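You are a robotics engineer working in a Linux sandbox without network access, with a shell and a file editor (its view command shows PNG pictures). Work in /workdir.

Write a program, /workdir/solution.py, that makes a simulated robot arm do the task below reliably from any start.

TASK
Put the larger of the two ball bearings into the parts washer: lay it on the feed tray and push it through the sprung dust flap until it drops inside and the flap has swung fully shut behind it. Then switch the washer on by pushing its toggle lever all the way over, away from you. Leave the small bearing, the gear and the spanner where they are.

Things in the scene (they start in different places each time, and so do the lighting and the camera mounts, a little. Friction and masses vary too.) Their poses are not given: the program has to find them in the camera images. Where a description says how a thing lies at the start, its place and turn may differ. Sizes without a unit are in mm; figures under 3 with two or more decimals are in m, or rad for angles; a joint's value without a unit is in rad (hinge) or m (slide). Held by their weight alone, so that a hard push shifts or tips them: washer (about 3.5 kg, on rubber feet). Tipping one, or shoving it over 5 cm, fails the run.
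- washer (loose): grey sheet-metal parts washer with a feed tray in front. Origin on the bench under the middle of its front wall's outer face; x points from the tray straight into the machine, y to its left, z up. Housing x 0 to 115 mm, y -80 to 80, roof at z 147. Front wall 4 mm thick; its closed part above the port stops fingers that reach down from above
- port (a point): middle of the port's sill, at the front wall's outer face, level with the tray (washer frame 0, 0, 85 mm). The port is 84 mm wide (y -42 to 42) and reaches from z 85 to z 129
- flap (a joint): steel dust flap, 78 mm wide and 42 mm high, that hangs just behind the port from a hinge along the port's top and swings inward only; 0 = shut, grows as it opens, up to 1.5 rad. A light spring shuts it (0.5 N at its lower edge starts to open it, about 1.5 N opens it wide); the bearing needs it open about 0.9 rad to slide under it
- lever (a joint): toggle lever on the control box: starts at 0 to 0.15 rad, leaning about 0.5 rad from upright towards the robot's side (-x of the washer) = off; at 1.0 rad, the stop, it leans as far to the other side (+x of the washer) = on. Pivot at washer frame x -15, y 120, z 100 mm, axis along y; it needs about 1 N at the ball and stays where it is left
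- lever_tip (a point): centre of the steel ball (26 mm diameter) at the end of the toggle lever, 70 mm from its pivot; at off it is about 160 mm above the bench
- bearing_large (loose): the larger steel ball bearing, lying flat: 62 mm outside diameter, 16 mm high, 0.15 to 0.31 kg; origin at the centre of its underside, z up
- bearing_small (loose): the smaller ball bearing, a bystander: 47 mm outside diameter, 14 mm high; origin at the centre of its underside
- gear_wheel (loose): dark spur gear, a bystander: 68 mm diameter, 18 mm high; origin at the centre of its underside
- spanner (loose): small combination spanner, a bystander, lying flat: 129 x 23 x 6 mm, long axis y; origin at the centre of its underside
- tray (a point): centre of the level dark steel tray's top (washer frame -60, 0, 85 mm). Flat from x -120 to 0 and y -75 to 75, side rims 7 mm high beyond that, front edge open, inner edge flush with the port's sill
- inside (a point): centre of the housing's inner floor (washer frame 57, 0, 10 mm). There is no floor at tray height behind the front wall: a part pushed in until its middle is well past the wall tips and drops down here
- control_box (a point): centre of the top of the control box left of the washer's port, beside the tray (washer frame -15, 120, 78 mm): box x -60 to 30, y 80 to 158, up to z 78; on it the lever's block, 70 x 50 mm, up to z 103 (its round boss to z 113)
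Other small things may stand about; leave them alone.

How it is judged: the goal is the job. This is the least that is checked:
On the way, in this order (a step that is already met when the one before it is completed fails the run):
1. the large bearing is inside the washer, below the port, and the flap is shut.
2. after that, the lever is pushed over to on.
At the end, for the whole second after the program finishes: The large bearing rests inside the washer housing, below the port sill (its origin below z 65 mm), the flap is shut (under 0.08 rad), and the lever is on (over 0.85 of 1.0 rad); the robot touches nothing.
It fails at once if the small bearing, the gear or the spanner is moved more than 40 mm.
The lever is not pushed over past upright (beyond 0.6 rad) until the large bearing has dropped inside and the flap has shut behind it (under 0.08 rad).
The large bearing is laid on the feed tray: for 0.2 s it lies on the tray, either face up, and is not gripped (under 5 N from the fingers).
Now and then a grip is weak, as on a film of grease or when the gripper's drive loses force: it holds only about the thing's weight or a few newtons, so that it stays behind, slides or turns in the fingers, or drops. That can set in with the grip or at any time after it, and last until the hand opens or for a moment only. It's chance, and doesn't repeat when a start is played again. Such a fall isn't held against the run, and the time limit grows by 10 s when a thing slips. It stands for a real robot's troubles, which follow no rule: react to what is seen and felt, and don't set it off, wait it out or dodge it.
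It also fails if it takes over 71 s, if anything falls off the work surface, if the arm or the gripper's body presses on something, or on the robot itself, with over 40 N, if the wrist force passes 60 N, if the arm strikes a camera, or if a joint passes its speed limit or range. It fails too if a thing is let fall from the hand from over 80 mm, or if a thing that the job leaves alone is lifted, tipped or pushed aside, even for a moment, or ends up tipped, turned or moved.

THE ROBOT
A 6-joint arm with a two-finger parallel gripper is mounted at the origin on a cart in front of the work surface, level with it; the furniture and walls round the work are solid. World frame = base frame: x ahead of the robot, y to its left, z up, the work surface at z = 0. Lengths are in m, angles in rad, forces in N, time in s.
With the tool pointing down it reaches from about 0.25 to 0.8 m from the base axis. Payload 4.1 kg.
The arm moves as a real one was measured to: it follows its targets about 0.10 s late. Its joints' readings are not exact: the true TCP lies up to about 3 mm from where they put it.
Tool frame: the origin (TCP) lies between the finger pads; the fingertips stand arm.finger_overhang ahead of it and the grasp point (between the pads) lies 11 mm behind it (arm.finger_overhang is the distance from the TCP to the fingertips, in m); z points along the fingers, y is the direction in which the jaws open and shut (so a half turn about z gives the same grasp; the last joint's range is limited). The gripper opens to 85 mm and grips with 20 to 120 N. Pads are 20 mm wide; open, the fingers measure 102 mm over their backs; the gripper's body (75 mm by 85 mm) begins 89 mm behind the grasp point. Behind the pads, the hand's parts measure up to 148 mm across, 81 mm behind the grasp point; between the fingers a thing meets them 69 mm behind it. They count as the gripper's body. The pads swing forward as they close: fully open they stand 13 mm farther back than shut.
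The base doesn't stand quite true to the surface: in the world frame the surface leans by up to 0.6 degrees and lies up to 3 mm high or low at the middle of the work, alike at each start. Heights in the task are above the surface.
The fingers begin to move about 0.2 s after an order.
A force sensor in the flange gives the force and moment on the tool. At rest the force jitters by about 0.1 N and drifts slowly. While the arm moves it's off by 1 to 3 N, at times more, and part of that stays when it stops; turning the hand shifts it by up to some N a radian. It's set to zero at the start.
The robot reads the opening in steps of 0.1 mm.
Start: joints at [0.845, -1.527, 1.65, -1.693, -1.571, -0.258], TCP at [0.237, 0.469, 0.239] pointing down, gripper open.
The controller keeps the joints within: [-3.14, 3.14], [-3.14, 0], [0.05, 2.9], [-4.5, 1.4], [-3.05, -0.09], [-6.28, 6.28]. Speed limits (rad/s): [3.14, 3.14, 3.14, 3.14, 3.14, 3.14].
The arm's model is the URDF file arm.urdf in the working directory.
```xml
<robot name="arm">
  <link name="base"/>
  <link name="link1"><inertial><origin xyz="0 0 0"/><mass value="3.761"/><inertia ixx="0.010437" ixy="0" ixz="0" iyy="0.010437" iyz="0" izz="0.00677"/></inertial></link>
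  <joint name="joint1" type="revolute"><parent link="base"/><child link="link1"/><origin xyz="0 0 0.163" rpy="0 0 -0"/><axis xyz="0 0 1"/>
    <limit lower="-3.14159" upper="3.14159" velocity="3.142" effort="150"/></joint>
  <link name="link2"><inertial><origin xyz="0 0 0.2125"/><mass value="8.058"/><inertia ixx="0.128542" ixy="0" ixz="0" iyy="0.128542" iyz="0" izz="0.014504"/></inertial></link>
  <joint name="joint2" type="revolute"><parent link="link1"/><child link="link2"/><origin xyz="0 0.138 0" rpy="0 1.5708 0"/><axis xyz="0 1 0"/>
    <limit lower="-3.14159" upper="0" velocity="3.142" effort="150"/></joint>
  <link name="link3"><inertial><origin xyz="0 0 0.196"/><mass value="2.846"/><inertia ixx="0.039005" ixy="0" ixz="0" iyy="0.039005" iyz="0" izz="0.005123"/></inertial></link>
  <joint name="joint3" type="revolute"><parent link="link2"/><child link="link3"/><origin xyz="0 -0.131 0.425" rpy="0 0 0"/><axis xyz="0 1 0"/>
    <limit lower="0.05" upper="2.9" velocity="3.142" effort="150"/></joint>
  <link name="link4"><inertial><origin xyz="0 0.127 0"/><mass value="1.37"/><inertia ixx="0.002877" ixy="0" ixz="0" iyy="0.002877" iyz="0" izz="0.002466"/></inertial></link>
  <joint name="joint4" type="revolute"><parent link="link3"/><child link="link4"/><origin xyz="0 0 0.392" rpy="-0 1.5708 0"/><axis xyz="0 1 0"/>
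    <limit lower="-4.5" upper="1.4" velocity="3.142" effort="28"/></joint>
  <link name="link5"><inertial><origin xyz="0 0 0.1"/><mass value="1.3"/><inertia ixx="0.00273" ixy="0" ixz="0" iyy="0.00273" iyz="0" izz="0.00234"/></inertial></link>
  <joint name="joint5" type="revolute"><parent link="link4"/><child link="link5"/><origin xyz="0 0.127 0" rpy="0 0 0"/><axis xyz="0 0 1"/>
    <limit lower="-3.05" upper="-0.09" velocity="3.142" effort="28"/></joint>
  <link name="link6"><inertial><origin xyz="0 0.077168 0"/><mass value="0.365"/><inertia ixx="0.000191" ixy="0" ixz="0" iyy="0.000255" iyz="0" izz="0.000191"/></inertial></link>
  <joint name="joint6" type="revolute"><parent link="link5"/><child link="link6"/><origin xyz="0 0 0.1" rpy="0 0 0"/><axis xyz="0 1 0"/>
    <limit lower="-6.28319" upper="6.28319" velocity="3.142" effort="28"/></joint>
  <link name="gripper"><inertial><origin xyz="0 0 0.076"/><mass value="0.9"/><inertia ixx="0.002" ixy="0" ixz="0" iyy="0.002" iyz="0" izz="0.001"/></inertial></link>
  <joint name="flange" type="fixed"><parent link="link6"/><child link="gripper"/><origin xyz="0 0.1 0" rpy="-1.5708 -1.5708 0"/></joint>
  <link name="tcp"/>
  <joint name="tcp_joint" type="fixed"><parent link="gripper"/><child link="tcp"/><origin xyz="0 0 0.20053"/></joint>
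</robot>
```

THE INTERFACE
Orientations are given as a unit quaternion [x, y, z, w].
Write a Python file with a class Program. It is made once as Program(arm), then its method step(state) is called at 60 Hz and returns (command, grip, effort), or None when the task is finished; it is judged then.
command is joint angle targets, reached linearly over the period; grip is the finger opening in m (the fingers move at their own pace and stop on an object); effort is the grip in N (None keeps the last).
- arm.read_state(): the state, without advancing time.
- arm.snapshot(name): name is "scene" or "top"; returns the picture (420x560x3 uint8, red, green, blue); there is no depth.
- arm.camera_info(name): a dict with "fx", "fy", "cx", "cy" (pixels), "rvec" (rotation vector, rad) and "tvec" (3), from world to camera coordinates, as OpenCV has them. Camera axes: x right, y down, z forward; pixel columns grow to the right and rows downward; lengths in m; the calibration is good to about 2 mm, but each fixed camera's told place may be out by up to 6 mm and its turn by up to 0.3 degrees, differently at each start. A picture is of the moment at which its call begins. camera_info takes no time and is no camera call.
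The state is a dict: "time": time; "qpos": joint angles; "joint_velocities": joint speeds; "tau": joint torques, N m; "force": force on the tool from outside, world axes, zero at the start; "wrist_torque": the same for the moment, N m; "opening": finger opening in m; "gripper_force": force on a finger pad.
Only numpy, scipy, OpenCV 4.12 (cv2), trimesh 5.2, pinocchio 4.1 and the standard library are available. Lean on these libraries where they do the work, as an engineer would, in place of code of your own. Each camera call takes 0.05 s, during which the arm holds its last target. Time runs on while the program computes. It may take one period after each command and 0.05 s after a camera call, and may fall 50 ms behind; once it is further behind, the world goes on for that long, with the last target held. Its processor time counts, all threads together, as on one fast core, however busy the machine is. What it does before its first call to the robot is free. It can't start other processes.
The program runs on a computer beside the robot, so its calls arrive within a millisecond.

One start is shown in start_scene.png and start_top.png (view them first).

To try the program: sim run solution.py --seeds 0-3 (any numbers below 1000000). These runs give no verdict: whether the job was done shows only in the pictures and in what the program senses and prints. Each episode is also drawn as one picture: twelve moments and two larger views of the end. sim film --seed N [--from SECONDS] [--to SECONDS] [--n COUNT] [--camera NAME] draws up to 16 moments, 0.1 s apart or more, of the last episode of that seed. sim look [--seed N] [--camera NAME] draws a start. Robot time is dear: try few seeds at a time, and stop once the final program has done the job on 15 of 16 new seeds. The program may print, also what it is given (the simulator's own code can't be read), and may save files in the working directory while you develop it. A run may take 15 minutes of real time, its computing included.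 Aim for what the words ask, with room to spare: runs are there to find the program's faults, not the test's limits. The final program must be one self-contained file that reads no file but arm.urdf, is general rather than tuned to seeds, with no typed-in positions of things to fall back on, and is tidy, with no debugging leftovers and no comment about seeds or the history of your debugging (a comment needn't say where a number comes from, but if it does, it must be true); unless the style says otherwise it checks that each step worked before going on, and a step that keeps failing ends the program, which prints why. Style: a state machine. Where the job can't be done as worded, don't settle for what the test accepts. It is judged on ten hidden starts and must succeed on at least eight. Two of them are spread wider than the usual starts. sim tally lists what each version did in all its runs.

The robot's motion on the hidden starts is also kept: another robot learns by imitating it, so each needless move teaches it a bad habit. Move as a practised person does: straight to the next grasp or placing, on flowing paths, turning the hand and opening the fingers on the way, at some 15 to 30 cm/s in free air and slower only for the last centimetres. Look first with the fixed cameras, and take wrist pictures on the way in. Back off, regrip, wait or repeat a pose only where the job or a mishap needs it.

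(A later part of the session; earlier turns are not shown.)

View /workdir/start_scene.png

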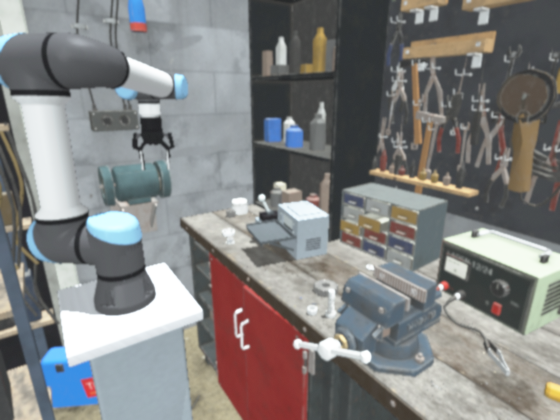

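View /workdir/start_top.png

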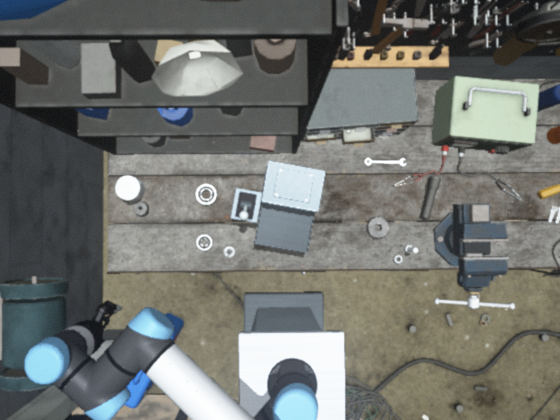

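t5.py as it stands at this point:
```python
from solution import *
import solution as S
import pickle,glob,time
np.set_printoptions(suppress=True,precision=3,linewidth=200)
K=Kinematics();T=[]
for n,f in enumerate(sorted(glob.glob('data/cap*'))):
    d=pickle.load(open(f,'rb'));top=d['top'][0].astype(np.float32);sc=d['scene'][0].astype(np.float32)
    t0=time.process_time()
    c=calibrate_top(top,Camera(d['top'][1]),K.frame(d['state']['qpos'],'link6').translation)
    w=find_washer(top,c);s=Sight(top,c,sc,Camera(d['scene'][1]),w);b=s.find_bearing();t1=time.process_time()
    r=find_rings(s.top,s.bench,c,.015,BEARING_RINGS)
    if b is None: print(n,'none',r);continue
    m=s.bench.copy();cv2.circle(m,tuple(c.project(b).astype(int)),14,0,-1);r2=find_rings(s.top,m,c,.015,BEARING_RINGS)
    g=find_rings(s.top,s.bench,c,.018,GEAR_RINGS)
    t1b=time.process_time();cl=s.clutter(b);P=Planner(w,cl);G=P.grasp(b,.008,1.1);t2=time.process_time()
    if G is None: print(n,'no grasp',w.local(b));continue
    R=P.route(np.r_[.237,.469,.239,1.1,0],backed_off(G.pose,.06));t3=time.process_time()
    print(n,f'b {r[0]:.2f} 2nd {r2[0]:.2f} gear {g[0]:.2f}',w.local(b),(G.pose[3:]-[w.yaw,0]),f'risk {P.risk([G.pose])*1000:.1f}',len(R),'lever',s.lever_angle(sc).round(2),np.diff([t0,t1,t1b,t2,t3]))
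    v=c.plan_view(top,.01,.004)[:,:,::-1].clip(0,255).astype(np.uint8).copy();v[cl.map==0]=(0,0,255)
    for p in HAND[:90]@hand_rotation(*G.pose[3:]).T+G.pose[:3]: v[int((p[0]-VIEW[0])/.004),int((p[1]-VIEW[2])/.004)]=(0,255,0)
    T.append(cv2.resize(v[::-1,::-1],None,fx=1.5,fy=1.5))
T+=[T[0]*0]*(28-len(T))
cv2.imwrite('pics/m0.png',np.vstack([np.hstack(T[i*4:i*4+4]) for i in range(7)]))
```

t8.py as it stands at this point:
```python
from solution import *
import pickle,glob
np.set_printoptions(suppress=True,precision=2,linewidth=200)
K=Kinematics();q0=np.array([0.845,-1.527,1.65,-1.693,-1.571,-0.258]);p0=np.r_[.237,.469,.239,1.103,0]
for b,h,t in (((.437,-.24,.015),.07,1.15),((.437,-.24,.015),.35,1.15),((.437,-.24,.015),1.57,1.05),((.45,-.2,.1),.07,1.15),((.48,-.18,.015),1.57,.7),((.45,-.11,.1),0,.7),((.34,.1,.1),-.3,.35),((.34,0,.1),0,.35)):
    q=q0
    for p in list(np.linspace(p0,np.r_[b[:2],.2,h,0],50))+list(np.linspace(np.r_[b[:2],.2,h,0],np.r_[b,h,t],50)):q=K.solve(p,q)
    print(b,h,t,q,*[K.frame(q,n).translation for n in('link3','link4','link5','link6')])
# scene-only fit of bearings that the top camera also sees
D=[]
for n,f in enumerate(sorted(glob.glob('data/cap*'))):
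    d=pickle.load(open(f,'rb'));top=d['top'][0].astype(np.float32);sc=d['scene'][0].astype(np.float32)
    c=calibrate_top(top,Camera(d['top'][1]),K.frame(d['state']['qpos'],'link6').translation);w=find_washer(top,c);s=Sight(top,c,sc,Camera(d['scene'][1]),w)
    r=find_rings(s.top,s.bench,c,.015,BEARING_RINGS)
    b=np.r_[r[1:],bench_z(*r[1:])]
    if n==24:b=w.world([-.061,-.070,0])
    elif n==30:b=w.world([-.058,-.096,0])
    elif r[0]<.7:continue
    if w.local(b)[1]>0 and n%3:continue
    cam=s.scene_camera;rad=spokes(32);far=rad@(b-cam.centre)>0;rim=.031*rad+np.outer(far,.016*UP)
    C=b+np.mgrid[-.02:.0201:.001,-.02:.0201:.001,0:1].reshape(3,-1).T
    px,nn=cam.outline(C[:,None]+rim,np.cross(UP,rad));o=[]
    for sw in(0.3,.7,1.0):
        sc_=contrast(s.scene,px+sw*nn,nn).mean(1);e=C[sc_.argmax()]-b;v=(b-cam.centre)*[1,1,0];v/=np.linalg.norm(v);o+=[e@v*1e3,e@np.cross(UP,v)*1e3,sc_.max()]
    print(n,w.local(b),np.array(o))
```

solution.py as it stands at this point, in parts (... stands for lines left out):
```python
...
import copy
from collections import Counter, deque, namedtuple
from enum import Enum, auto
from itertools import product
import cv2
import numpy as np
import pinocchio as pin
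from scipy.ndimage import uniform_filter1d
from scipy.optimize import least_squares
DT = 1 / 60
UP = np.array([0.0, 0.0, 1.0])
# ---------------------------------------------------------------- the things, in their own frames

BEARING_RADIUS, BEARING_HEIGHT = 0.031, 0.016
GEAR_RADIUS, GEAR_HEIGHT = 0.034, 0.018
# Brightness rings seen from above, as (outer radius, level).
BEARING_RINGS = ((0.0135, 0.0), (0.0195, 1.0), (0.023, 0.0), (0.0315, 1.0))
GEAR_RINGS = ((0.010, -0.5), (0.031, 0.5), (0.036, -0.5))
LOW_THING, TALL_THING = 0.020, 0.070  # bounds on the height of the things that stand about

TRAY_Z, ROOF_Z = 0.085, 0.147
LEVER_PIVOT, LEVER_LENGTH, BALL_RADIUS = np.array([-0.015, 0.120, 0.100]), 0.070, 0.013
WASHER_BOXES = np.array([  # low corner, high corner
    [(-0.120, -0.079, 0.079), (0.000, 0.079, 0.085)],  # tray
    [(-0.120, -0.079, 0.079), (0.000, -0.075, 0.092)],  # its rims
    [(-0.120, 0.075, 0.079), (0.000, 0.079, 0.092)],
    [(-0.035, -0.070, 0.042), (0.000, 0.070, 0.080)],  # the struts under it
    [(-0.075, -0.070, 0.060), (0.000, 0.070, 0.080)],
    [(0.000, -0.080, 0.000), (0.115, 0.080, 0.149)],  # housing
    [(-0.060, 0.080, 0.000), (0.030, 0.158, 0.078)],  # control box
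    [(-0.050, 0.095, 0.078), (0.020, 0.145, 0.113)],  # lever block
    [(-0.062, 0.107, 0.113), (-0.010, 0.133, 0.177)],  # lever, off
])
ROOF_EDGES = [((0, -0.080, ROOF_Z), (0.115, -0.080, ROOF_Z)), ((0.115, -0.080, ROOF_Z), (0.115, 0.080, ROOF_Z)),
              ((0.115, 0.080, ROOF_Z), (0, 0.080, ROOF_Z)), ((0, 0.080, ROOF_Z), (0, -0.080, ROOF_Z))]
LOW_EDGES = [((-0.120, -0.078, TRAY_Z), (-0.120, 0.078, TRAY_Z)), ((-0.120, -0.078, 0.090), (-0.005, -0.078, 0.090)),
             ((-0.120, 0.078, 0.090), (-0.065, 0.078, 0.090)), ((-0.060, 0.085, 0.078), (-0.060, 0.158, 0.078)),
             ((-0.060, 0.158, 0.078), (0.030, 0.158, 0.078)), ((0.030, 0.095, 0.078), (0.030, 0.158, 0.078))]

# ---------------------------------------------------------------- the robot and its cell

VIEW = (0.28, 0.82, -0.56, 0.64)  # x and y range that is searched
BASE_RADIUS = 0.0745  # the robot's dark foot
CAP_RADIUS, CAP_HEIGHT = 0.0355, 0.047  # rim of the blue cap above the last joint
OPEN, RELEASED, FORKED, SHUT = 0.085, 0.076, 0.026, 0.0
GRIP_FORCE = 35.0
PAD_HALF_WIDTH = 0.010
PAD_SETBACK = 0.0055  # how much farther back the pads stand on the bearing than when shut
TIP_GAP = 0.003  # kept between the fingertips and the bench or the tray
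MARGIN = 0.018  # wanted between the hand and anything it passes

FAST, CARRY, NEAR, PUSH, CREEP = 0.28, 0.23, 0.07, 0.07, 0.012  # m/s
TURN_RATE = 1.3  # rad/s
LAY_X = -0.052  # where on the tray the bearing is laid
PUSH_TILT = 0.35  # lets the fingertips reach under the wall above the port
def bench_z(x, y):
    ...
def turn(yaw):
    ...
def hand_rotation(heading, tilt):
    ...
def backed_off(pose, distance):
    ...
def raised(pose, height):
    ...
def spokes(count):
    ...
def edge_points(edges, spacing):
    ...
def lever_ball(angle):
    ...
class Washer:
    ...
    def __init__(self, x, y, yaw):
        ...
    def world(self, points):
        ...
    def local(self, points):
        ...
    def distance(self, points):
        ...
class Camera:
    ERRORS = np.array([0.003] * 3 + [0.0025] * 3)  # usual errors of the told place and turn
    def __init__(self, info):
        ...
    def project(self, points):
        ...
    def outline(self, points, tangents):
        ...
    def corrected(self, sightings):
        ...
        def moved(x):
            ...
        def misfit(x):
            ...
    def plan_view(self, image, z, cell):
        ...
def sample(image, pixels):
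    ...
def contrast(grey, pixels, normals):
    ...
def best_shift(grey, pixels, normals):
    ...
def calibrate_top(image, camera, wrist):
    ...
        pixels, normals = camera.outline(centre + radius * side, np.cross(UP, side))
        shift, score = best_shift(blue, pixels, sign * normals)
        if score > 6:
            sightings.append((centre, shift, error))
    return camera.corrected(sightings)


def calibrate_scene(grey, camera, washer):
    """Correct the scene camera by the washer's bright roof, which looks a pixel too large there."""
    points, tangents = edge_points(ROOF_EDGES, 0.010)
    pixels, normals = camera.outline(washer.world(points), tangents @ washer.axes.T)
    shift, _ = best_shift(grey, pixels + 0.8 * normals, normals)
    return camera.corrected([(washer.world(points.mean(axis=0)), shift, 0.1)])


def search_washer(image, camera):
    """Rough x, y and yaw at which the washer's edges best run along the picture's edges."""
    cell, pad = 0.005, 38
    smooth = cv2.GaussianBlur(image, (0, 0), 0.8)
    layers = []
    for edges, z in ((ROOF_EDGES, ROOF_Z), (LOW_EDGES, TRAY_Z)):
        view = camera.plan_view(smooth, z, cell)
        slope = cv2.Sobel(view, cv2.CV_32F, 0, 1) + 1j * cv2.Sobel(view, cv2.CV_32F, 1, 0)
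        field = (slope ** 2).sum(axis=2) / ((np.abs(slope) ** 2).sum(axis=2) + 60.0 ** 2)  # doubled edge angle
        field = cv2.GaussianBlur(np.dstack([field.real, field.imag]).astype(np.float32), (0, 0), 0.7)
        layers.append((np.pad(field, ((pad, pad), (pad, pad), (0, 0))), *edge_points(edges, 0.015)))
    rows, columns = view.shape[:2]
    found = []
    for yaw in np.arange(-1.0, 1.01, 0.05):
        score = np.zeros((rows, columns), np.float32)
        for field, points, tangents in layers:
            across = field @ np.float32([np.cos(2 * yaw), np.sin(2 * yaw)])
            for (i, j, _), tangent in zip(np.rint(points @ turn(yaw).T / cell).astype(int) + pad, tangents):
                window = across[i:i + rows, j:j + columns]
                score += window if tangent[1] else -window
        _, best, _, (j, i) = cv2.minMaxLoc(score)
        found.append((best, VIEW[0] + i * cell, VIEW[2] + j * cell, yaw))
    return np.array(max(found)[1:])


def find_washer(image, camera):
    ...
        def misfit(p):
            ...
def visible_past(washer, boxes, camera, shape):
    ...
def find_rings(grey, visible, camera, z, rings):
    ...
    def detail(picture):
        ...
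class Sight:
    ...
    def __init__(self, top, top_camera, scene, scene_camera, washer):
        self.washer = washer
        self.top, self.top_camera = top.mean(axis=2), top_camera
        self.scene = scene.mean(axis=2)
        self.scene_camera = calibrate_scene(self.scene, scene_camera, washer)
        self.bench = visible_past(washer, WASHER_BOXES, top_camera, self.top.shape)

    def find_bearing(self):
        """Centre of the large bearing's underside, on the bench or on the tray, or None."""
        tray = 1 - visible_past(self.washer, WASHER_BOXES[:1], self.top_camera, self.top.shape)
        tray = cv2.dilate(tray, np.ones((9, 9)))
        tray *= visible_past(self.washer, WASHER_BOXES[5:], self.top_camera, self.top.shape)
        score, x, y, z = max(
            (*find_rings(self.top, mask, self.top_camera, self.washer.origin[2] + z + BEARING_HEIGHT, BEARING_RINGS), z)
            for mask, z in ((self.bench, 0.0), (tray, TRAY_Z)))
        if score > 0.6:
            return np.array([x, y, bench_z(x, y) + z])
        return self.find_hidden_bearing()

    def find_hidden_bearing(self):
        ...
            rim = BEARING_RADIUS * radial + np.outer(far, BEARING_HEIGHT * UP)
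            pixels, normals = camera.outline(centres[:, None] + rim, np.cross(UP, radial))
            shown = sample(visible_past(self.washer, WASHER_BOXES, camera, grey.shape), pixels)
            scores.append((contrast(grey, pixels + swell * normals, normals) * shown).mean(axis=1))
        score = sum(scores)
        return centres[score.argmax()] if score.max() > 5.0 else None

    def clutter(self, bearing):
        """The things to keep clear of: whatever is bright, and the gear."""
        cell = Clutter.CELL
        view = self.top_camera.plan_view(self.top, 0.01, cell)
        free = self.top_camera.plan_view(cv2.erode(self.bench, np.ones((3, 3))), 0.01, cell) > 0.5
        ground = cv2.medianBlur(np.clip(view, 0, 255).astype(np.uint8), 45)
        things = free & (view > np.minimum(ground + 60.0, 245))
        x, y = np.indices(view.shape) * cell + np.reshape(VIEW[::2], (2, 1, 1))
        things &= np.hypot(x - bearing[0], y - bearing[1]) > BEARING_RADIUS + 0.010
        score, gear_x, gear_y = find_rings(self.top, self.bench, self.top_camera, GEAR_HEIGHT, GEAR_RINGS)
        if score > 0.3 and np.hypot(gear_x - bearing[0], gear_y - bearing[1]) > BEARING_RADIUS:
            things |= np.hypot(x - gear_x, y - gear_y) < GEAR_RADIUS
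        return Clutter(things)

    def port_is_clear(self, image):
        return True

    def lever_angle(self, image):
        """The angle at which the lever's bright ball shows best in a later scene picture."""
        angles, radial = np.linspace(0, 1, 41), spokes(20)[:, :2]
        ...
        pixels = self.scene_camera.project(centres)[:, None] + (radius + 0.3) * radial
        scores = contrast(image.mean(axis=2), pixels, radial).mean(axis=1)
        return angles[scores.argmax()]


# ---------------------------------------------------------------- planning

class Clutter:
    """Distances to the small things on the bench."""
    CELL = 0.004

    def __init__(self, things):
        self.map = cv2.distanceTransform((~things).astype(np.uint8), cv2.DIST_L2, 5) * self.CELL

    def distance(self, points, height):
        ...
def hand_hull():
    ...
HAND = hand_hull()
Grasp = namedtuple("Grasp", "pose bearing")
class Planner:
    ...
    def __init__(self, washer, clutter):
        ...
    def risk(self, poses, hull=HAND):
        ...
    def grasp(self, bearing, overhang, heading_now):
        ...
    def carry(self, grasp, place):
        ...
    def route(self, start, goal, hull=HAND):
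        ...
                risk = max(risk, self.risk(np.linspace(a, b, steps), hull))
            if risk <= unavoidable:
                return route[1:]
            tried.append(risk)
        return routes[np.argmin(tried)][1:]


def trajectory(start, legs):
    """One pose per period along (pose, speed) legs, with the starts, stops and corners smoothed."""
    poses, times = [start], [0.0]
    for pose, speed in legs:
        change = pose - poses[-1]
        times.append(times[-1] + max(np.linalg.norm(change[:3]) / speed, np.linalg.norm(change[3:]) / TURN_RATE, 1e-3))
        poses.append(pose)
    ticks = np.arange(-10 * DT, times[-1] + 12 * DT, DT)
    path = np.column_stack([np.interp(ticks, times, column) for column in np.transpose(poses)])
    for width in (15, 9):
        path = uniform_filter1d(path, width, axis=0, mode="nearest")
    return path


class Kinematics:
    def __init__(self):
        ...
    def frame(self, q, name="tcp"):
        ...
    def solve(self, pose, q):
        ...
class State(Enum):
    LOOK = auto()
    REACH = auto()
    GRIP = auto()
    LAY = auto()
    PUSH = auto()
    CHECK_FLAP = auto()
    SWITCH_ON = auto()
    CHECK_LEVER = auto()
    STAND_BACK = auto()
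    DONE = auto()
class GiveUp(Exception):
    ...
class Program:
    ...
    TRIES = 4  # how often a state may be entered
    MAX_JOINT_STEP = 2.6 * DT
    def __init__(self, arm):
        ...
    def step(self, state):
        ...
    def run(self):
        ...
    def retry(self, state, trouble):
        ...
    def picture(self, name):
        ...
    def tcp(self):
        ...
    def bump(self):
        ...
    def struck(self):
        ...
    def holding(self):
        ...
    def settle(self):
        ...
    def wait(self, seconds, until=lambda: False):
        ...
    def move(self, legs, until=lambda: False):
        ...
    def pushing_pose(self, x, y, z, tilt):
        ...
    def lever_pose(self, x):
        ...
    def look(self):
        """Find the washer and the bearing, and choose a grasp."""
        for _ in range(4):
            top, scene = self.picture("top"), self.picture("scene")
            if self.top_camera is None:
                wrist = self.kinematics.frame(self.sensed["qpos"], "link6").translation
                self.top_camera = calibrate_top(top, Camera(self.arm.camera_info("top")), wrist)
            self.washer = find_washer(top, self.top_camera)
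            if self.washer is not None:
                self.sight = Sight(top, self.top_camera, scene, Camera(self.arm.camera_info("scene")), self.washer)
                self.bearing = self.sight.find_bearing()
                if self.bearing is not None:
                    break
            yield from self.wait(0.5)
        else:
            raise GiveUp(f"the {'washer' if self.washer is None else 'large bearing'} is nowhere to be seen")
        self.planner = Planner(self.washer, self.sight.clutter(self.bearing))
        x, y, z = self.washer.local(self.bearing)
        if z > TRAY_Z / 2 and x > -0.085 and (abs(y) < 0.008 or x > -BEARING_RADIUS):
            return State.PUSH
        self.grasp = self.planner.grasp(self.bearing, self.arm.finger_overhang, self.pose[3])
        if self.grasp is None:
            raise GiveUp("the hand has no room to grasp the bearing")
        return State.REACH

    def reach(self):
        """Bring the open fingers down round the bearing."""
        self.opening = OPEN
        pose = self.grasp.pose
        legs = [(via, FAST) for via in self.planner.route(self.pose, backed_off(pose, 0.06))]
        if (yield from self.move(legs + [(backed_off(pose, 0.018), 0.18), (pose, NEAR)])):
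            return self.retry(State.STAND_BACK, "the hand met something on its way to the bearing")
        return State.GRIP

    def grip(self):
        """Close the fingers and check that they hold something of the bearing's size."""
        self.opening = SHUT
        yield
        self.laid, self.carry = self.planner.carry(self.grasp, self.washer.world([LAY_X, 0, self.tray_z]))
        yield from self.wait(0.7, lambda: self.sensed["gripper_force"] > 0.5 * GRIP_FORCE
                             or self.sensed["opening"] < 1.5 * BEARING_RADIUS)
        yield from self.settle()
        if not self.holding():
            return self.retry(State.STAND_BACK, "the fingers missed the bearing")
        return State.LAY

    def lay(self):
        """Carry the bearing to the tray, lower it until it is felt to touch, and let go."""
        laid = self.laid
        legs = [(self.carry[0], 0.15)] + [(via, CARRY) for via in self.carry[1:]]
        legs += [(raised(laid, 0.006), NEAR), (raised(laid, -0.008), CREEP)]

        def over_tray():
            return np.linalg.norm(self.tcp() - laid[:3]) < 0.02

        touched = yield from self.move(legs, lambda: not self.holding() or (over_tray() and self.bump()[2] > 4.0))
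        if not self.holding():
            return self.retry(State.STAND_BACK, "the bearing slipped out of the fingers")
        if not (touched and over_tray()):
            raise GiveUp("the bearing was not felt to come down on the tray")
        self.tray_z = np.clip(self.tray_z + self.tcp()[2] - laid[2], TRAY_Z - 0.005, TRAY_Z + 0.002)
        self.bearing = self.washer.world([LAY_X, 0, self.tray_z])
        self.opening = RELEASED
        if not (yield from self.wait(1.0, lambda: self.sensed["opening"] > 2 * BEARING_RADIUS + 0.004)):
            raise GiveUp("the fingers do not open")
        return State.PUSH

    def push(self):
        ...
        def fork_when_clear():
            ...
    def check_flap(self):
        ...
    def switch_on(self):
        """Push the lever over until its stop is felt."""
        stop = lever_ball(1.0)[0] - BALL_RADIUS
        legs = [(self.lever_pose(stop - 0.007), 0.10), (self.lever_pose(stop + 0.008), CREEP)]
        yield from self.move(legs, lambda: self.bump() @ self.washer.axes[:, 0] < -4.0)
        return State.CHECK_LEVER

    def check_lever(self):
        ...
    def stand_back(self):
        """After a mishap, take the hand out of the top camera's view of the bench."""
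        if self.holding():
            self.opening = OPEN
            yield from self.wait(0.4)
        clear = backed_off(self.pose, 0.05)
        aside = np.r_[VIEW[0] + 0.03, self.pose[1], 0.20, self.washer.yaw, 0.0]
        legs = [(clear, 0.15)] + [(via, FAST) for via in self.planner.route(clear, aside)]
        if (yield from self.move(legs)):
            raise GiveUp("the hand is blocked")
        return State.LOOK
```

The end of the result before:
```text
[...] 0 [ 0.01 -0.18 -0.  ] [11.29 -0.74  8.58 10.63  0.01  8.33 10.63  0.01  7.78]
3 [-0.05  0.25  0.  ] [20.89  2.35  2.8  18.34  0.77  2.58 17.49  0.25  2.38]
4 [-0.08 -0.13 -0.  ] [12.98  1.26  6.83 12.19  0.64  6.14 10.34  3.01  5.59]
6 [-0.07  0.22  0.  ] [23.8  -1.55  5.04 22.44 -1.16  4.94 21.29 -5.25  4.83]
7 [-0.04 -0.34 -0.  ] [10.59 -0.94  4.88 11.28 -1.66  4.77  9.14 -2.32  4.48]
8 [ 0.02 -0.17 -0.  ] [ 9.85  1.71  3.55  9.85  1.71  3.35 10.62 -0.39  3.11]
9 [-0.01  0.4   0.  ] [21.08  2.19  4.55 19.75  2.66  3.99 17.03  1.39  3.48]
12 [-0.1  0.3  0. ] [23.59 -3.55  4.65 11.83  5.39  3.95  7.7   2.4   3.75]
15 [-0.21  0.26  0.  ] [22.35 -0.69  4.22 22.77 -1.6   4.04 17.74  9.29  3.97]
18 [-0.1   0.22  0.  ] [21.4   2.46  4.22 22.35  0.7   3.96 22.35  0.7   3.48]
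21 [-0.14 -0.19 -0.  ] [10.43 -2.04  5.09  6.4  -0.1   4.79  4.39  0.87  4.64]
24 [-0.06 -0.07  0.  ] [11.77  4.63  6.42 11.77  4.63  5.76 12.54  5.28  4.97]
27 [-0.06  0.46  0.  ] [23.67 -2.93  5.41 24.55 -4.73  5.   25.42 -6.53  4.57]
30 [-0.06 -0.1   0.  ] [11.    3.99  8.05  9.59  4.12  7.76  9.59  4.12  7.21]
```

```bash
cd /workdir; python - <<'E'
s=open('solution.py').read()
def rep(a,b):
    global s
    assert s.count(a)==1,a
    s=s.replace(a,b)
def between(a,b,new):
    global s
    i=s.index(a);j=s.index(b,i);s=s[:i]+new+s[j:]
rep("LOW_THING, TALL_THING = 0.020, 0.070  # bounds on the height of the things that stand about",
    "PART_HEIGHT, ODDMENT_HEIGHT, VICE_HEIGHT = 0.020, 0.070, 0.180  # allowed for what stands about")
rep("""    [(-0.120, -0.079, 0.079), (0.000, 0.079, 0.085)],  # tray
    [(-0.120, -0.079, 0.079), (0.000, -0.075, 0.092)],  # its rims
    [(-0.120, 0.075, 0.079), (0.000, 0.079, 0.092)],
""","""    [(-0.120, -0.079, 0.078), (0.000, 0.079, 0.085)],  # tray
    [(-0.120, -0.079, 0.078), (0.000, -0.075, 0.092)],  # its rims
    [(-0.120, 0.075, 0.078), (0.000, 0.079, 0.092)],
    [(-0.120, -0.079, 0.070), (-0.116, 0.079, 0.085)],  # its front lip
""")
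rep("""    [(-0.062, 0.107, 0.113), (-0.010, 0.133, 0.177)],  # lever, off
])
""","""    [(-0.062, 0.107, 0.113), (-0.010, 0.133, 0.177)],  # lever, off
])
TRAY_BOX, BODY_BOXES = WASHER_BOXES[:1], WASHER_BOXES[6:]
""")
rep("WASHER_BOXES[:1], self.top","TRAY_BOX, self.top");rep("WASHER_BOXES[5:]","BODY_BOXES")
rep("VIEW = (0.28,","VIEW = (0.24,")
between("def calibrate_scene","def search_washer",'''def calibrate_scene(grey, camera, washer):
    """Correct the scene camera by the washer's bright roof, which looks a little too large and too low there."""
    points, tangents = edge_points(ROOF_EDGES, 0.010)
    points = washer.world(points - ROOF_SAG * UP)
    pixels, normals = camera.outline(points, tangents @ washer.axes.T)
    shift, _ = best_shift(grey, pixels + 0.8 * normals, normals)
    return camera.corrected([(points.mean(axis=0), shift, 0.1)])


''')
rep("OPEN, RELEASED,","ROOF_SAG = 0.0055\nOPEN, RELEASED,")
between("    def clutter(self, bearing)","    def port_is_clear",'''    def obstacles(self, bearing):
        """What to keep clear of besides the washer: bright parts, the gear, dark oddments and the blue vice."""
        cell = Obstacle.CELL
        colour = self.top_camera.plan_view(self.top_colour, 0.01, cell)
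        view = colour.mean(axis=2)
        x, y = np.indices(view.shape) * cell + np.reshape(VIEW[::2], (2, 1, 1))
        free = self.top_camera.plan_view(cv2.erode(self.bench, np.ones((5, 5))), 0.01, cell) > 0.5
        free &= np.hypot(x - bearing[0], y - bearing[1]) > BEARING_RADIUS + 0.012
        ground = cv2.medianBlur(np.clip(view, 0, 255).astype(np.uint8), 45)
        parts = free & (view > np.minimum(ground + 60.0, 245))
        score, gear_x, gear_y = find_rings(self.top, self.bench, self.top_camera, GEAR_HEIGHT, GEAR_RINGS)
        if score > 0.3 and np.hypot(gear_x - bearing[0], gear_y - bearing[1]) > 2 * BEARING_RADIUS:
            parts |= np.hypot(x - gear_x, y - gear_y) < GEAR_RADIUS
        # Filtering along the planks passes over their seams.
        spots = free & (cv2.morphologyEx(view, cv2.MORPH_BLACKHAT, np.ones((1, 7))) > 0.33 * ground)
        blueness = cv2.blur(np.log((colour[..., 2] + 20) / (colour[..., 0] + 20)), (3, 3))
        blue = (free & (blueness > np.median(blueness) + 0.14)).astype(np.uint8)
        vice = cv2.morphologyEx(blue, cv2.MORPH_OPEN, np.ones((5, 5))) > 0
        return [Obstacle(parts, PART_HEIGHT, 1.0), Obstacle(parts | spots, ODDMENT_HEIGHT, 0.2),
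                Obstacle(vice, VICE_HEIGHT, 0.5)]

''')
rep("self.top, self.top_camera = top.mean(axis=2), top_camera","self.top_colour, self.top, self.top_camera = top, top.mean(axis=2), top_camera")
between("class Clutter","def trajectory",'''class Obstacle:
    """Things marked in a plan view, with the height allowed for them and how sure that is (0 to 1)."""
    CELL = 0.004

    def __init__(self, marks, height, weight):
        self.map = cv2.distanceTransform((~marks).astype(np.uint8), cv2.DIST_L2, 5) * self.CELL
        self.height, self.weight = height, weight

    def risk(self, points):
        points = points[points[:, 2] < self.height + MARGIN]
        cells = np.rint((points[:, :2] - VIEW[::2]) / self.CELL).astype(int)
        i, j = np.clip(cells, 0, np.array(self.map.shape) - 1).T
        distances = np.hypot(self.map[i, j], np.maximum(points[:, 2] - self.height, 0))
        return self.weight * (MARGIN - distances.min(initial=MARGIN))


def hand_hull():
    """Points on the open hand and the wrist, in the tool frame."""
    fingers = product((-0.011, 0.011), (-0.051, -0.035, 0.035, 0.051), np.arange(0.0, -0.065, -0.012))
    links = product((-0.019, 0.019), (-0.074, -0.05, -0.025, 0.0, 0.025, 0.05, 0.074), (-0.066, -0.082, -0.100))
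    body = [spoke * [0.040, 0.045, 0] - depth * UP for spoke in spokes(10)
            for depth in (0.10, 0.12, 0.145, 0.18, 0.24, 0.32)]
    return np.array([*fingers, *links, *body])


HAND = hand_hull()
Grasp = namedtuple("Grasp", "pose entry bearing hull")  # entry: the pose from which the way up is free


class Planner:
    """Chooses grasps and routes that keep the hand clear of the washer and the other things."""

    def __init__(self, washer, obstacles):
        self.washer, self.obstacles = washer, obstacles
        low, high = WASHER_BOXES.min(axis=(0, 1)), WASHER_BOXES.max(axis=(0, 1))
        self.middle, self.extent = (low + high) / 2, (high - low) / 2 + MARGIN

    def risk(self, poses, hull=HAND):
        """By how much the hand comes too near to anything, or the wrist to the robot's own shoulder."""
        poses = np.array(poses)
        rotations = np.array([hand_rotation(*pose[3:]) for pose in poses])
        points = (hull @ rotations.transpose(0, 2, 1) + poses[:, None, :3]).reshape(-1, 3)
        near = points[np.all(np.abs(self.washer.local(points) - self.middle) < self.extent, axis=1)]
        x, y, z = (poses[:, :3] - WRIST_LENGTH * rotations[:, :, 2]).T
        crowding = np.max(np.interp(z, (0.20, 0.36), (0.27, 0.19)) - np.hypot(x, y), initial=0)
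        return (MARGIN - self.washer.distance(near).min(initial=MARGIN) + crowding
                + sum(obstacle.risk(points) for obstacle in self.obstacles))

    def grasp(self, bearing, overhang, heading_now):
        """The clear grasp with the least tilt and turning, or None."""
        options = []
        for tilt, swing in product(np.linspace(0, 1.15, 11), np.radians(np.arange(-105, 106, 15))):
            heading = self.washer.yaw + swing
            options.append((3 * tilt + abs(swing) + 0.3 * abs(heading - heading_now), heading, tilt))
        best_cost, best = np.inf, None
        for effort, heading, tilt in sorted(options):
            if effort > best_cost:
                break
            # The pads' middle line crosses the bearing's axis at the top face.
            depth = (BEARING_HEIGHT - TIP_GAP - PAD_HALF_WIDTH * np.sin(tilt)) / np.cos(tilt)
            pose = backed_off(np.r_[bearing + BEARING_HEIGHT * UP, heading, tilt], overhang - PAD_SETBACK - depth)
            risk = self.risk([backed_off(pose, distance) for distance in (0, 0.006, 0.03, 0.06)])
            if risk < MARGIN - 0.003 and effort + 400 * risk < best_cost:
                best_cost, best = effort + 400 * risk, pose
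        if best is None:
            return None
        rim = np.concatenate([bearing + BEARING_RADIUS * spokes(16) + z * UP for z in (0, BEARING_HEIGHT)])
        hull = np.vstack([HAND, (rim - best[:3]) @ hand_rotation(*best[3:])])
        # From under the tray the bearing has to come out sideways before it can go up.
        slides = np.arange(0, 0.13, 0.01)
        entries = [raised(best, 0.025) - np.r_[slide * turn(best[3])[:, 0], 0, 0] for slide in slides]
        risks = [self.risk(np.linspace(entry, raised(entry, 0.07), 7), hull) for entry in entries]
        return Grasp(best, entries[np.argmin(risks + 0.15 * slides)], bearing, hull)

    def carry(self, grasp, place):
        """The pose that lays the grasped bearing at this place, and the way to just above it."""
        offset = turn(self.washer.yaw - grasp.pose[3]) @ (grasp.pose[:3] - grasp.bearing)
        laid = np.r_[place + offset, self.washer.yaw, grasp.pose[4]]
        return laid, self.route(raised(grasp.entry, 0.02), raised(laid, 0.027), grasp.hull)

    def route(self, start, goal, hull=HAND):
        """The shortest clear way from start to goal: straight, over things or round the washer's front."""
        heights = [max(start[2], goal[2])] + [z for z in (0.15, 0.18, 0.21) if z > goal[2]]
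        routes = [[start, goal]]
        for z, detour, shares in product(heights, (0, 0.04, 0.08),
                                         ((0.15,), (0.4,), (0.6,), (0.85,), (1,), (0.2, 0.7), (0, 0.6), (0, 1))):
            vias = [start + share * (goal - start) for share in shares]
            for via, share in zip(vias, shares):
                via[:2] -= detour * self.washer.axes[:2, 0]
                via[2] = z
                via[4] = min(via[4], start[4] + share ** 4 * (goal[4] - start[4]))  # lean late
            routes.append([start, *vias, goal])
        routes.sort(key=lambda route: np.linalg.norm(np.diff(route, axis=0)[:, :3], axis=1).sum())
        unavoidable = self.risk([start, goal], hull) + 0.002
        best_risk, best = np.inf, None
        for route in routes:
            poses = np.concatenate([np.linspace(a, b, int(np.linalg.norm((b - a)[:3]) / 0.015) + 2)
                                    for a, b in zip(route, route[1:])])
            if self.risk(poses[::4], hull) < best_risk:  # a quick look first
                risk = self.risk(poses, hull)
                if risk < best_risk:
                    best_risk, best = risk - 0.001, route
                if risk <= unavoidable:
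                    break
        return best


''')
rep("PAD_HALF_WIDTH = 0.010\n","PAD_HALF_WIDTH = 0.010\nWRIST_LENGTH = 0.3005  # from the TCP back to where the last two joints' axes cross\n")
rep("self.sight.clutter(","self.sight.obstacles(")
between("        pose = self.grasp.pose\n","            return self.retry","""        pose, entry = self.grasp.pose, self.grasp.entry
        legs = [(via, FAST) for via in self.planner.route(self.pose, raised(entry, 0.035))]
        near = pose + (entry - pose) * 0.018 / np.linalg.norm(entry - pose)
        if (yield from self.move(legs + [(entry, 0.18), (near, 0.15), (pose, NEAR)])):
""")
rep("legs = [(self.carry[0], 0.15)] + [(via, CARRY) for via in self.carry[1:]]","legs = [(self.grasp.entry, 0.15)] + [(via, CARRY) for via in self.carry]")
rep("aside = np.r_[VIEW[0] + 0.03,","aside = np.r_[0.31,")
rep("""        for pose, speed in legs:
""" if 0 else """        times.append(times[-1] + max(np.linalg.norm(change[:3]) / speed, np.linalg.norm(change[3:]) / TURN_RATE, 1e-3))""","""        times.append(times[-1] + max(np.linalg.norm(change[:3]) / speed, np.linalg.norm(change[3:]) / TURN_RATE, 1e-6))""")
rep("""        yield from self.move(legs, lambda: self.bump() @ self.washer.axes[:, 0] < -4.0)
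""","""
        def at_stop():
            front = self.washer.local(self.tcp())[0] + PAD_HALF_WIDTH
            return front > stop - 0.006 and self.bump() @ self.washer.axes[:, 0] < -3.0

        yield from self.move(legs, at_stop)
""")
rep("self.lever_pose(stop - 0.007), 0.10","self.lever_pose(stop - 0.004), 0.09")
rep("raised(laid, 0.006), NEAR","raised(laid, 0.004), NEAR")
open('solution.py','w').write(s)
E
sed -i '/^for b,h,t/,/^    print(b,h,t/d; s/ and n%3:continue/ and n%5:continue/' t8.py; python t8.py
cat > t5.py <<'E'
from solution import *
import pickle,glob,time
np.set_printoptions(suppress=True,precision=3,linewidth=200)
K=Kinematics();T=[];p0=np.r_[.2367,.4686,.239,1.103,0]
def selfd(q):
    a=K.frame(q,'link2');A=a.translation;B=A+.425*a.rotation[:,2];o=[]
    for n in('link4','link5','link6'):
        p=K.frame(q,n).translation
        for u,v in((A,B),(np.zeros(3),np.r_[0,0,.2])):
            t=np.clip((p-u)@(v-u)/((v-u)@(v-u)),0,1);o.append(np.linalg.norm(p-u-t*(v-u)))
    return min(o)
for n,f in enumerate(sorted(glob.glob('data/cap*'))):
    d=pickle.load(open(f,'rb'));top=d['top'][0].astype(np.float32);sc=d['scene'][0].astype(np.float32)
    t0=time.process_time()
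    c=calibrate_top(top,Camera(d['top'][1]),K.frame(d['state']['qpos'],'link6').translation)
    w=find_washer(top,c);s=Sight(top,c,sc,Camera(d['scene'][1]),w);b=s.find_bearing();t1=time.process_time()
    if b is None: print(n,'none');continue
    ob=s.obstacles(b);P=Planner(w,ob);G=P.grasp(b,.008,1.1);t2=time.process_time()
    if G is None: print(n,'no grasp',w.local(b));continue
    R=P.route(p0,raised(G.entry,.035));t3=time.process_time();laid,C=P.carry(G,w.world([LAY_X,0,TRAY_Z]));t4=time.process_time()
    a=trajectory(p0,[(v,FAST) for v in R]+[(G.entry,.18),(G.pose,.1)]);e=trajectory(G.pose,[(G.entry,.15)]+[(v,CARRY) for v in C])
    q=d['state']['qpos'];Q=[]
    for p in np.r_[a,e]:q=K.solve(p,q);Q.append(q)
    print(n,w.local(b)[:2],(G.pose[3:]-[w.yaw,0]).round(2),f'slide {np.linalg.norm((G.entry-G.pose)[:2]):.2f} risk {P.risk([G.pose])*1000:.1f} {P.risk(a)*1e3:.1f} {P.risk(e,G.hull)*1e3:.1f} self {min(map(selfd,Q[::3])):.3f} qd {abs(np.diff(Q,axis=0)).max()*60:.1f}',len(R)-2,len(C)-2,f'{len(a)/60:.1f} {len(e)/60:.1f} lever',s.lever_angle(sc).round(2),np.diff([t0,t1,t2,t3,t4]).round(2))
    v=c.plan_view(top,.01,.004)[:,:,::-1].clip(0,255).astype(np.uint8).copy();v[ob[1].map==0]=(0,255,255);v[ob[0].map==0]=(0,0,255);v[ob[2].map==0]=(255,0,255)
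    for pts,col in((HAND[:90]@hand_rotation(*G.pose[3:]).T+G.pose[:3],(0,255,0)),(a,(255,255,0)),(e,(255,0,0))):
        for p in pts: v[max(0,int((p[0]-VIEW[0])/.004)),int((p[1]-VIEW[2])/.004)]=col
    T.append(cv2.resize(v[::-1,::-1],None,fx=1.5,fy=1.5))
T+=[T[0]*0]*(-len(T)%4)
cv2.imwrite('pics/m0.png',np.vstack([np.hstack(T[i*4:i*4+4]) for i in range(len(T)//4)]))
E
OMP_NUM_THREADS=1 python t5.py
```

View /workdir/pics/m0.png

```text
0 [ 0.01 -0.18 -0.  ] [ 0.66 -0.75  8.59  0.    0.    8.18  0.    0.    7.51]
4 [-0.08 -0.13 -0.  ] [ 3.77  1.68  6.71  1.13  3.42  5.92 -0.27  3.6   5.44]
5 [-0.12  0.32  0.  ] [21.91 -0.93  3.46 11.15 26.    2.92 11.15 26.    3.02]
7 [-0.04 -0.34 -0.  ] [ 1.38 -1.44  4.86  2.07 -2.17  4.69 -0.06 -2.83  4.33]
8 [ 0.02 -0.17 -0.  ] [-0.77  2.1   3.51 -1.46  1.37  3.24 -1.37 -1.46  3.04]
10 [0.02 0.4  0.  ] [0.11 3.6  7.03 0.95 4.13 6.48 0.11 3.6  5.8 ]
15 [-0.21  0.26  0.  ] [17.53  2.59  4.57 10.47  5.94  4.08  3.   10.2   3.98]
20 [0.03 0.27 0.  ] [ 3.54  5.7   3.08 -3.14  5.11  3.   -9.1   1.45  2.97]
21 [-0.14 -0.19 -0.  ] [-0.18 -1.4   5.   -3.6  -0.26  4.75 -5.61  0.71  4.57]
24 [-0.06 -0.07  0.  ] [1.14 4.87 6.32 1.91 5.51 5.54 2.67 6.15 4.7 ]
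25 [0.16 0.4  0.  ] [1.15 1.92 5.7  0.31 1.38 5.78 0.84 0.54 5.69]
30 [-0.06 -0.1   0.  ] [0.37 4.23 8.01 0.37 4.23 7.62 0.37 4.23 6.97]
0 [ 0.009 -0.177] [0. 0.] slide 0.00 risk 0.0 0.0 0.0 self 0.342 qd 0.8 1 2 3.7 1.8 lever 0.1 [0.18 0.05 0.06 0.02]
1 [-0.019  0.342] [0. 0.] slide 0.00 risk 0.0 0.0 0.0 self 0.320 qd 0.6 0 2 2.1 2.9 lever 0.1 [0.21 0.06 0.   0.07]
2 [-0.079  0.372] [0. 0.] slide 0.00 risk 0.0 0.0 0.6 self 0.326 qd 0.7 0 1 1.8 2.5 lever 0.15 [0.21 0.06 0.   0.04]
3 [-0.053  0.247] [0.79 0.  ] slide 0.00 risk 0.0 0.0 1.6 self 0.357 qd 0.5 0 2 2.5 2.3 lever 0.02 [0.21 0.07 0.   0.05]
4 [-0.078 -0.131] [1.31 0.  ] slide 0.00 risk 0.0 0.0 0.0 self 0.331 qd 1.6 1 2 3.6 1.9 lever 0.12 [0.22 0.07 0.06 0.01]
5 [-0.119  0.322] [0. 0.] slide 0.00 risk 0.1 0.1 1.2 self 0.333 qd 1.0 0 1 1.8 2.4 lever 0.02 [0.21 0.07 0.   0.04]
6 [-0.074  0.222] [1.31 0.  ] slide 0.00 risk 0.0 1.1 0.2 self 0.357 qd 0.8 0 2 2.3 2.4 lever 0.05 [0.21 0.08 0.   0.07]
7 [-0.037 -0.335] [0. 0.] slide 0.00 risk 0.0 0.0 0.6 self 0.317 qd 0.8 0 1 3.8 2.1 lever 0.05 [0.22 0.07 0.01 0.01]
8 [ 0.017 -0.17 ] [0.79 0.  ] slide 0.00 risk 0.4 2.8 0.4 self 0.351 qd 1.4 1 2 3.9 1.7 lever 0.05 [0.23 0.07 0.05 0.02]
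9 [-0.008  0.404] [0. 0.] slide 0.00 risk 0.0 0.4 0.0 self 0.306 qd 0.6 1 2 1.9 3.2 lever 0.08 [0.22 0.07 0.   0.08]
10 [0.019 0.4  ] [0.79 0.  ] slide 0.00 risk 0.0 0.2 0.7 self 0.337 qd 0.6 0 2 2.4 3.5 lever 0.08 [0.22 0.07 0.   0.14]
11 [0.058 0.428] [0. 0.] slide 0.00 risk 0.0 0.9 0.0 self 0.342 qd 0.6 1 2 2.0 3.6 lever 0.18 [0.23 0.06 0.   0.08]
12 [-0.1    0.301] [0.26 0.  ] slide 0.00 risk 0.1 0.1 0.1 self 0.344 qd 0.6 0 1 1.9 2.3 lever 0.15 [0.23 0.07 0.   0.04]
13 [0.031 0.397] [0. 0.] slide 0.00 risk 1.2 1.2 1.2 self 0.372 qd 0.6 0 2 2.1 3.5 lever 0.15 [0.23 0.07 0.   0.08]
14 [-0.086  0.287] [0. 0.] slide 0.00 risk 0.0 0.0 0.0 self 0.335 qd 0.6 0 1 2.1 2.2 lever 0.02 [0.22 0.06 0.   0.04]
15 [-0.208  0.26 ] [0. 0.] slide 0.00 risk 0.0 2.1 1.6 self 0.344 qd 0.8 1 1 1.9 2.2 lever 0.12 [0.23 0.06 0.   0.03]
16 [-0.047  0.332] [0. 0.] slide 0.00 risk 0.0 0.0 1.1 self 0.356 qd 0.5 0 2 2.3 2.5 lever 0.1 [0.22 0.07 0.   0.05]
17 [-0.059  0.295] [0. 0.] slide 0.00 risk 0.0 0.0 0.1 self 0.350 qd 0.6 0 2 2.2 2.4 lever 0.08 [0.21 0.06 0.   0.05]
18 [-0.097  0.224] [0. 0.] slide 0.00 risk 0.0 1.2 0.2 self 0.349 qd 0.5 0 1 2.2 2.0 lever 0.08 [0.22 0.07 0.   0.03]
19 [0.092 0.255] [0. 0.] slide 0.00 risk 0.0 0.0 0.0 self 0.335 qd 0.7 0 2 2.4 3.0 lever 0.0 [0.23 0.06 0.   0.07]
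20 [0.028 0.271] [0.52 0.  ] slide 0.00 risk 0.7 0.8 1.5 self 0.361 qd 0.5 0 2 2.4 2.7 lever 0.05 [0.22 0.07 0.   0.07]
21 [-0.135 -0.191] [0. 0.] slide 0.00 risk 0.0 0.0 0.0 self 0.320 qd 0.8 1 2 3.5 1.7 lever 0.12 [0.22 0.06 0.02 0.01]
22 [0.077 0.383] [0. 0.] slide 0.00 risk 0.0 0.0 0.0 self 0.364 qd 0.6 0 2 2.4 3.5 lever 0.05 [0.22 0.07 0.   0.08]
23 [-0.038  0.383] [1.05 0.  ] slide 0.00 risk 0.4 1.3 3.6 self 0.368 qd 0.5 0 2 2.3 2.9 lever 0.08 [0.3  0.09 0.   0.11]
24 [-0.066 -0.068] [0.26 1.15] slide 0.11 risk 9.1 11.5 12.3 self 0.120 qd 5.2 1 2 4.3 2.2 lever 0.08 [0.36 0.21 0.04 0.02]
25 [0.159 0.404] [0. 0.] slide 0.00 risk 0.0 0.0 0.0 self 0.353 qd 0.6 0 2 2.5 3.7 lever 0.18 [0.27 0.08 0.   0.1 ]
26 [-0.101  0.272] [0. 0.] slide 0.00 risk 0.0 0.0 1.8 self 0.330 qd 0.6 1 1 2.2 2.1 lever 0.02 [0.28 0.08 0.01 0.04]
27 [-0.063  0.461] [0. 0.] slide 0.00 risk 0.0 0.0 1.0 self 0.332 qd 0.6 0 1 2.0 3.0 lever 0.2 [0.28 0.07 0.   0.07]
28 [0.043 0.277] [0. 0.] slide 0.00 risk 0.0 0.0 0.0 self 0.352 qd 0.6 0 2 2.4 3.0 lever 0.02 [0.28 0.06 0.   0.06]
29 [-0.076 -0.04 ] [0.   1.15] slide 0.09 risk 9.3 17.8 15.4 self 0.134 qd 3.5 1 2 4.3 1.9 lever 0.08 [0.28 0.15 0.04 0.04]
30 [-0.06  -0.094] [1.31 0.57] slide 0.04 risk 2.4 4.1 3.4 self 0.228 qd 2.1 1 2 4.0 2.1 lever 0.05 [0.27 0.12 0.05 0.01]
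```

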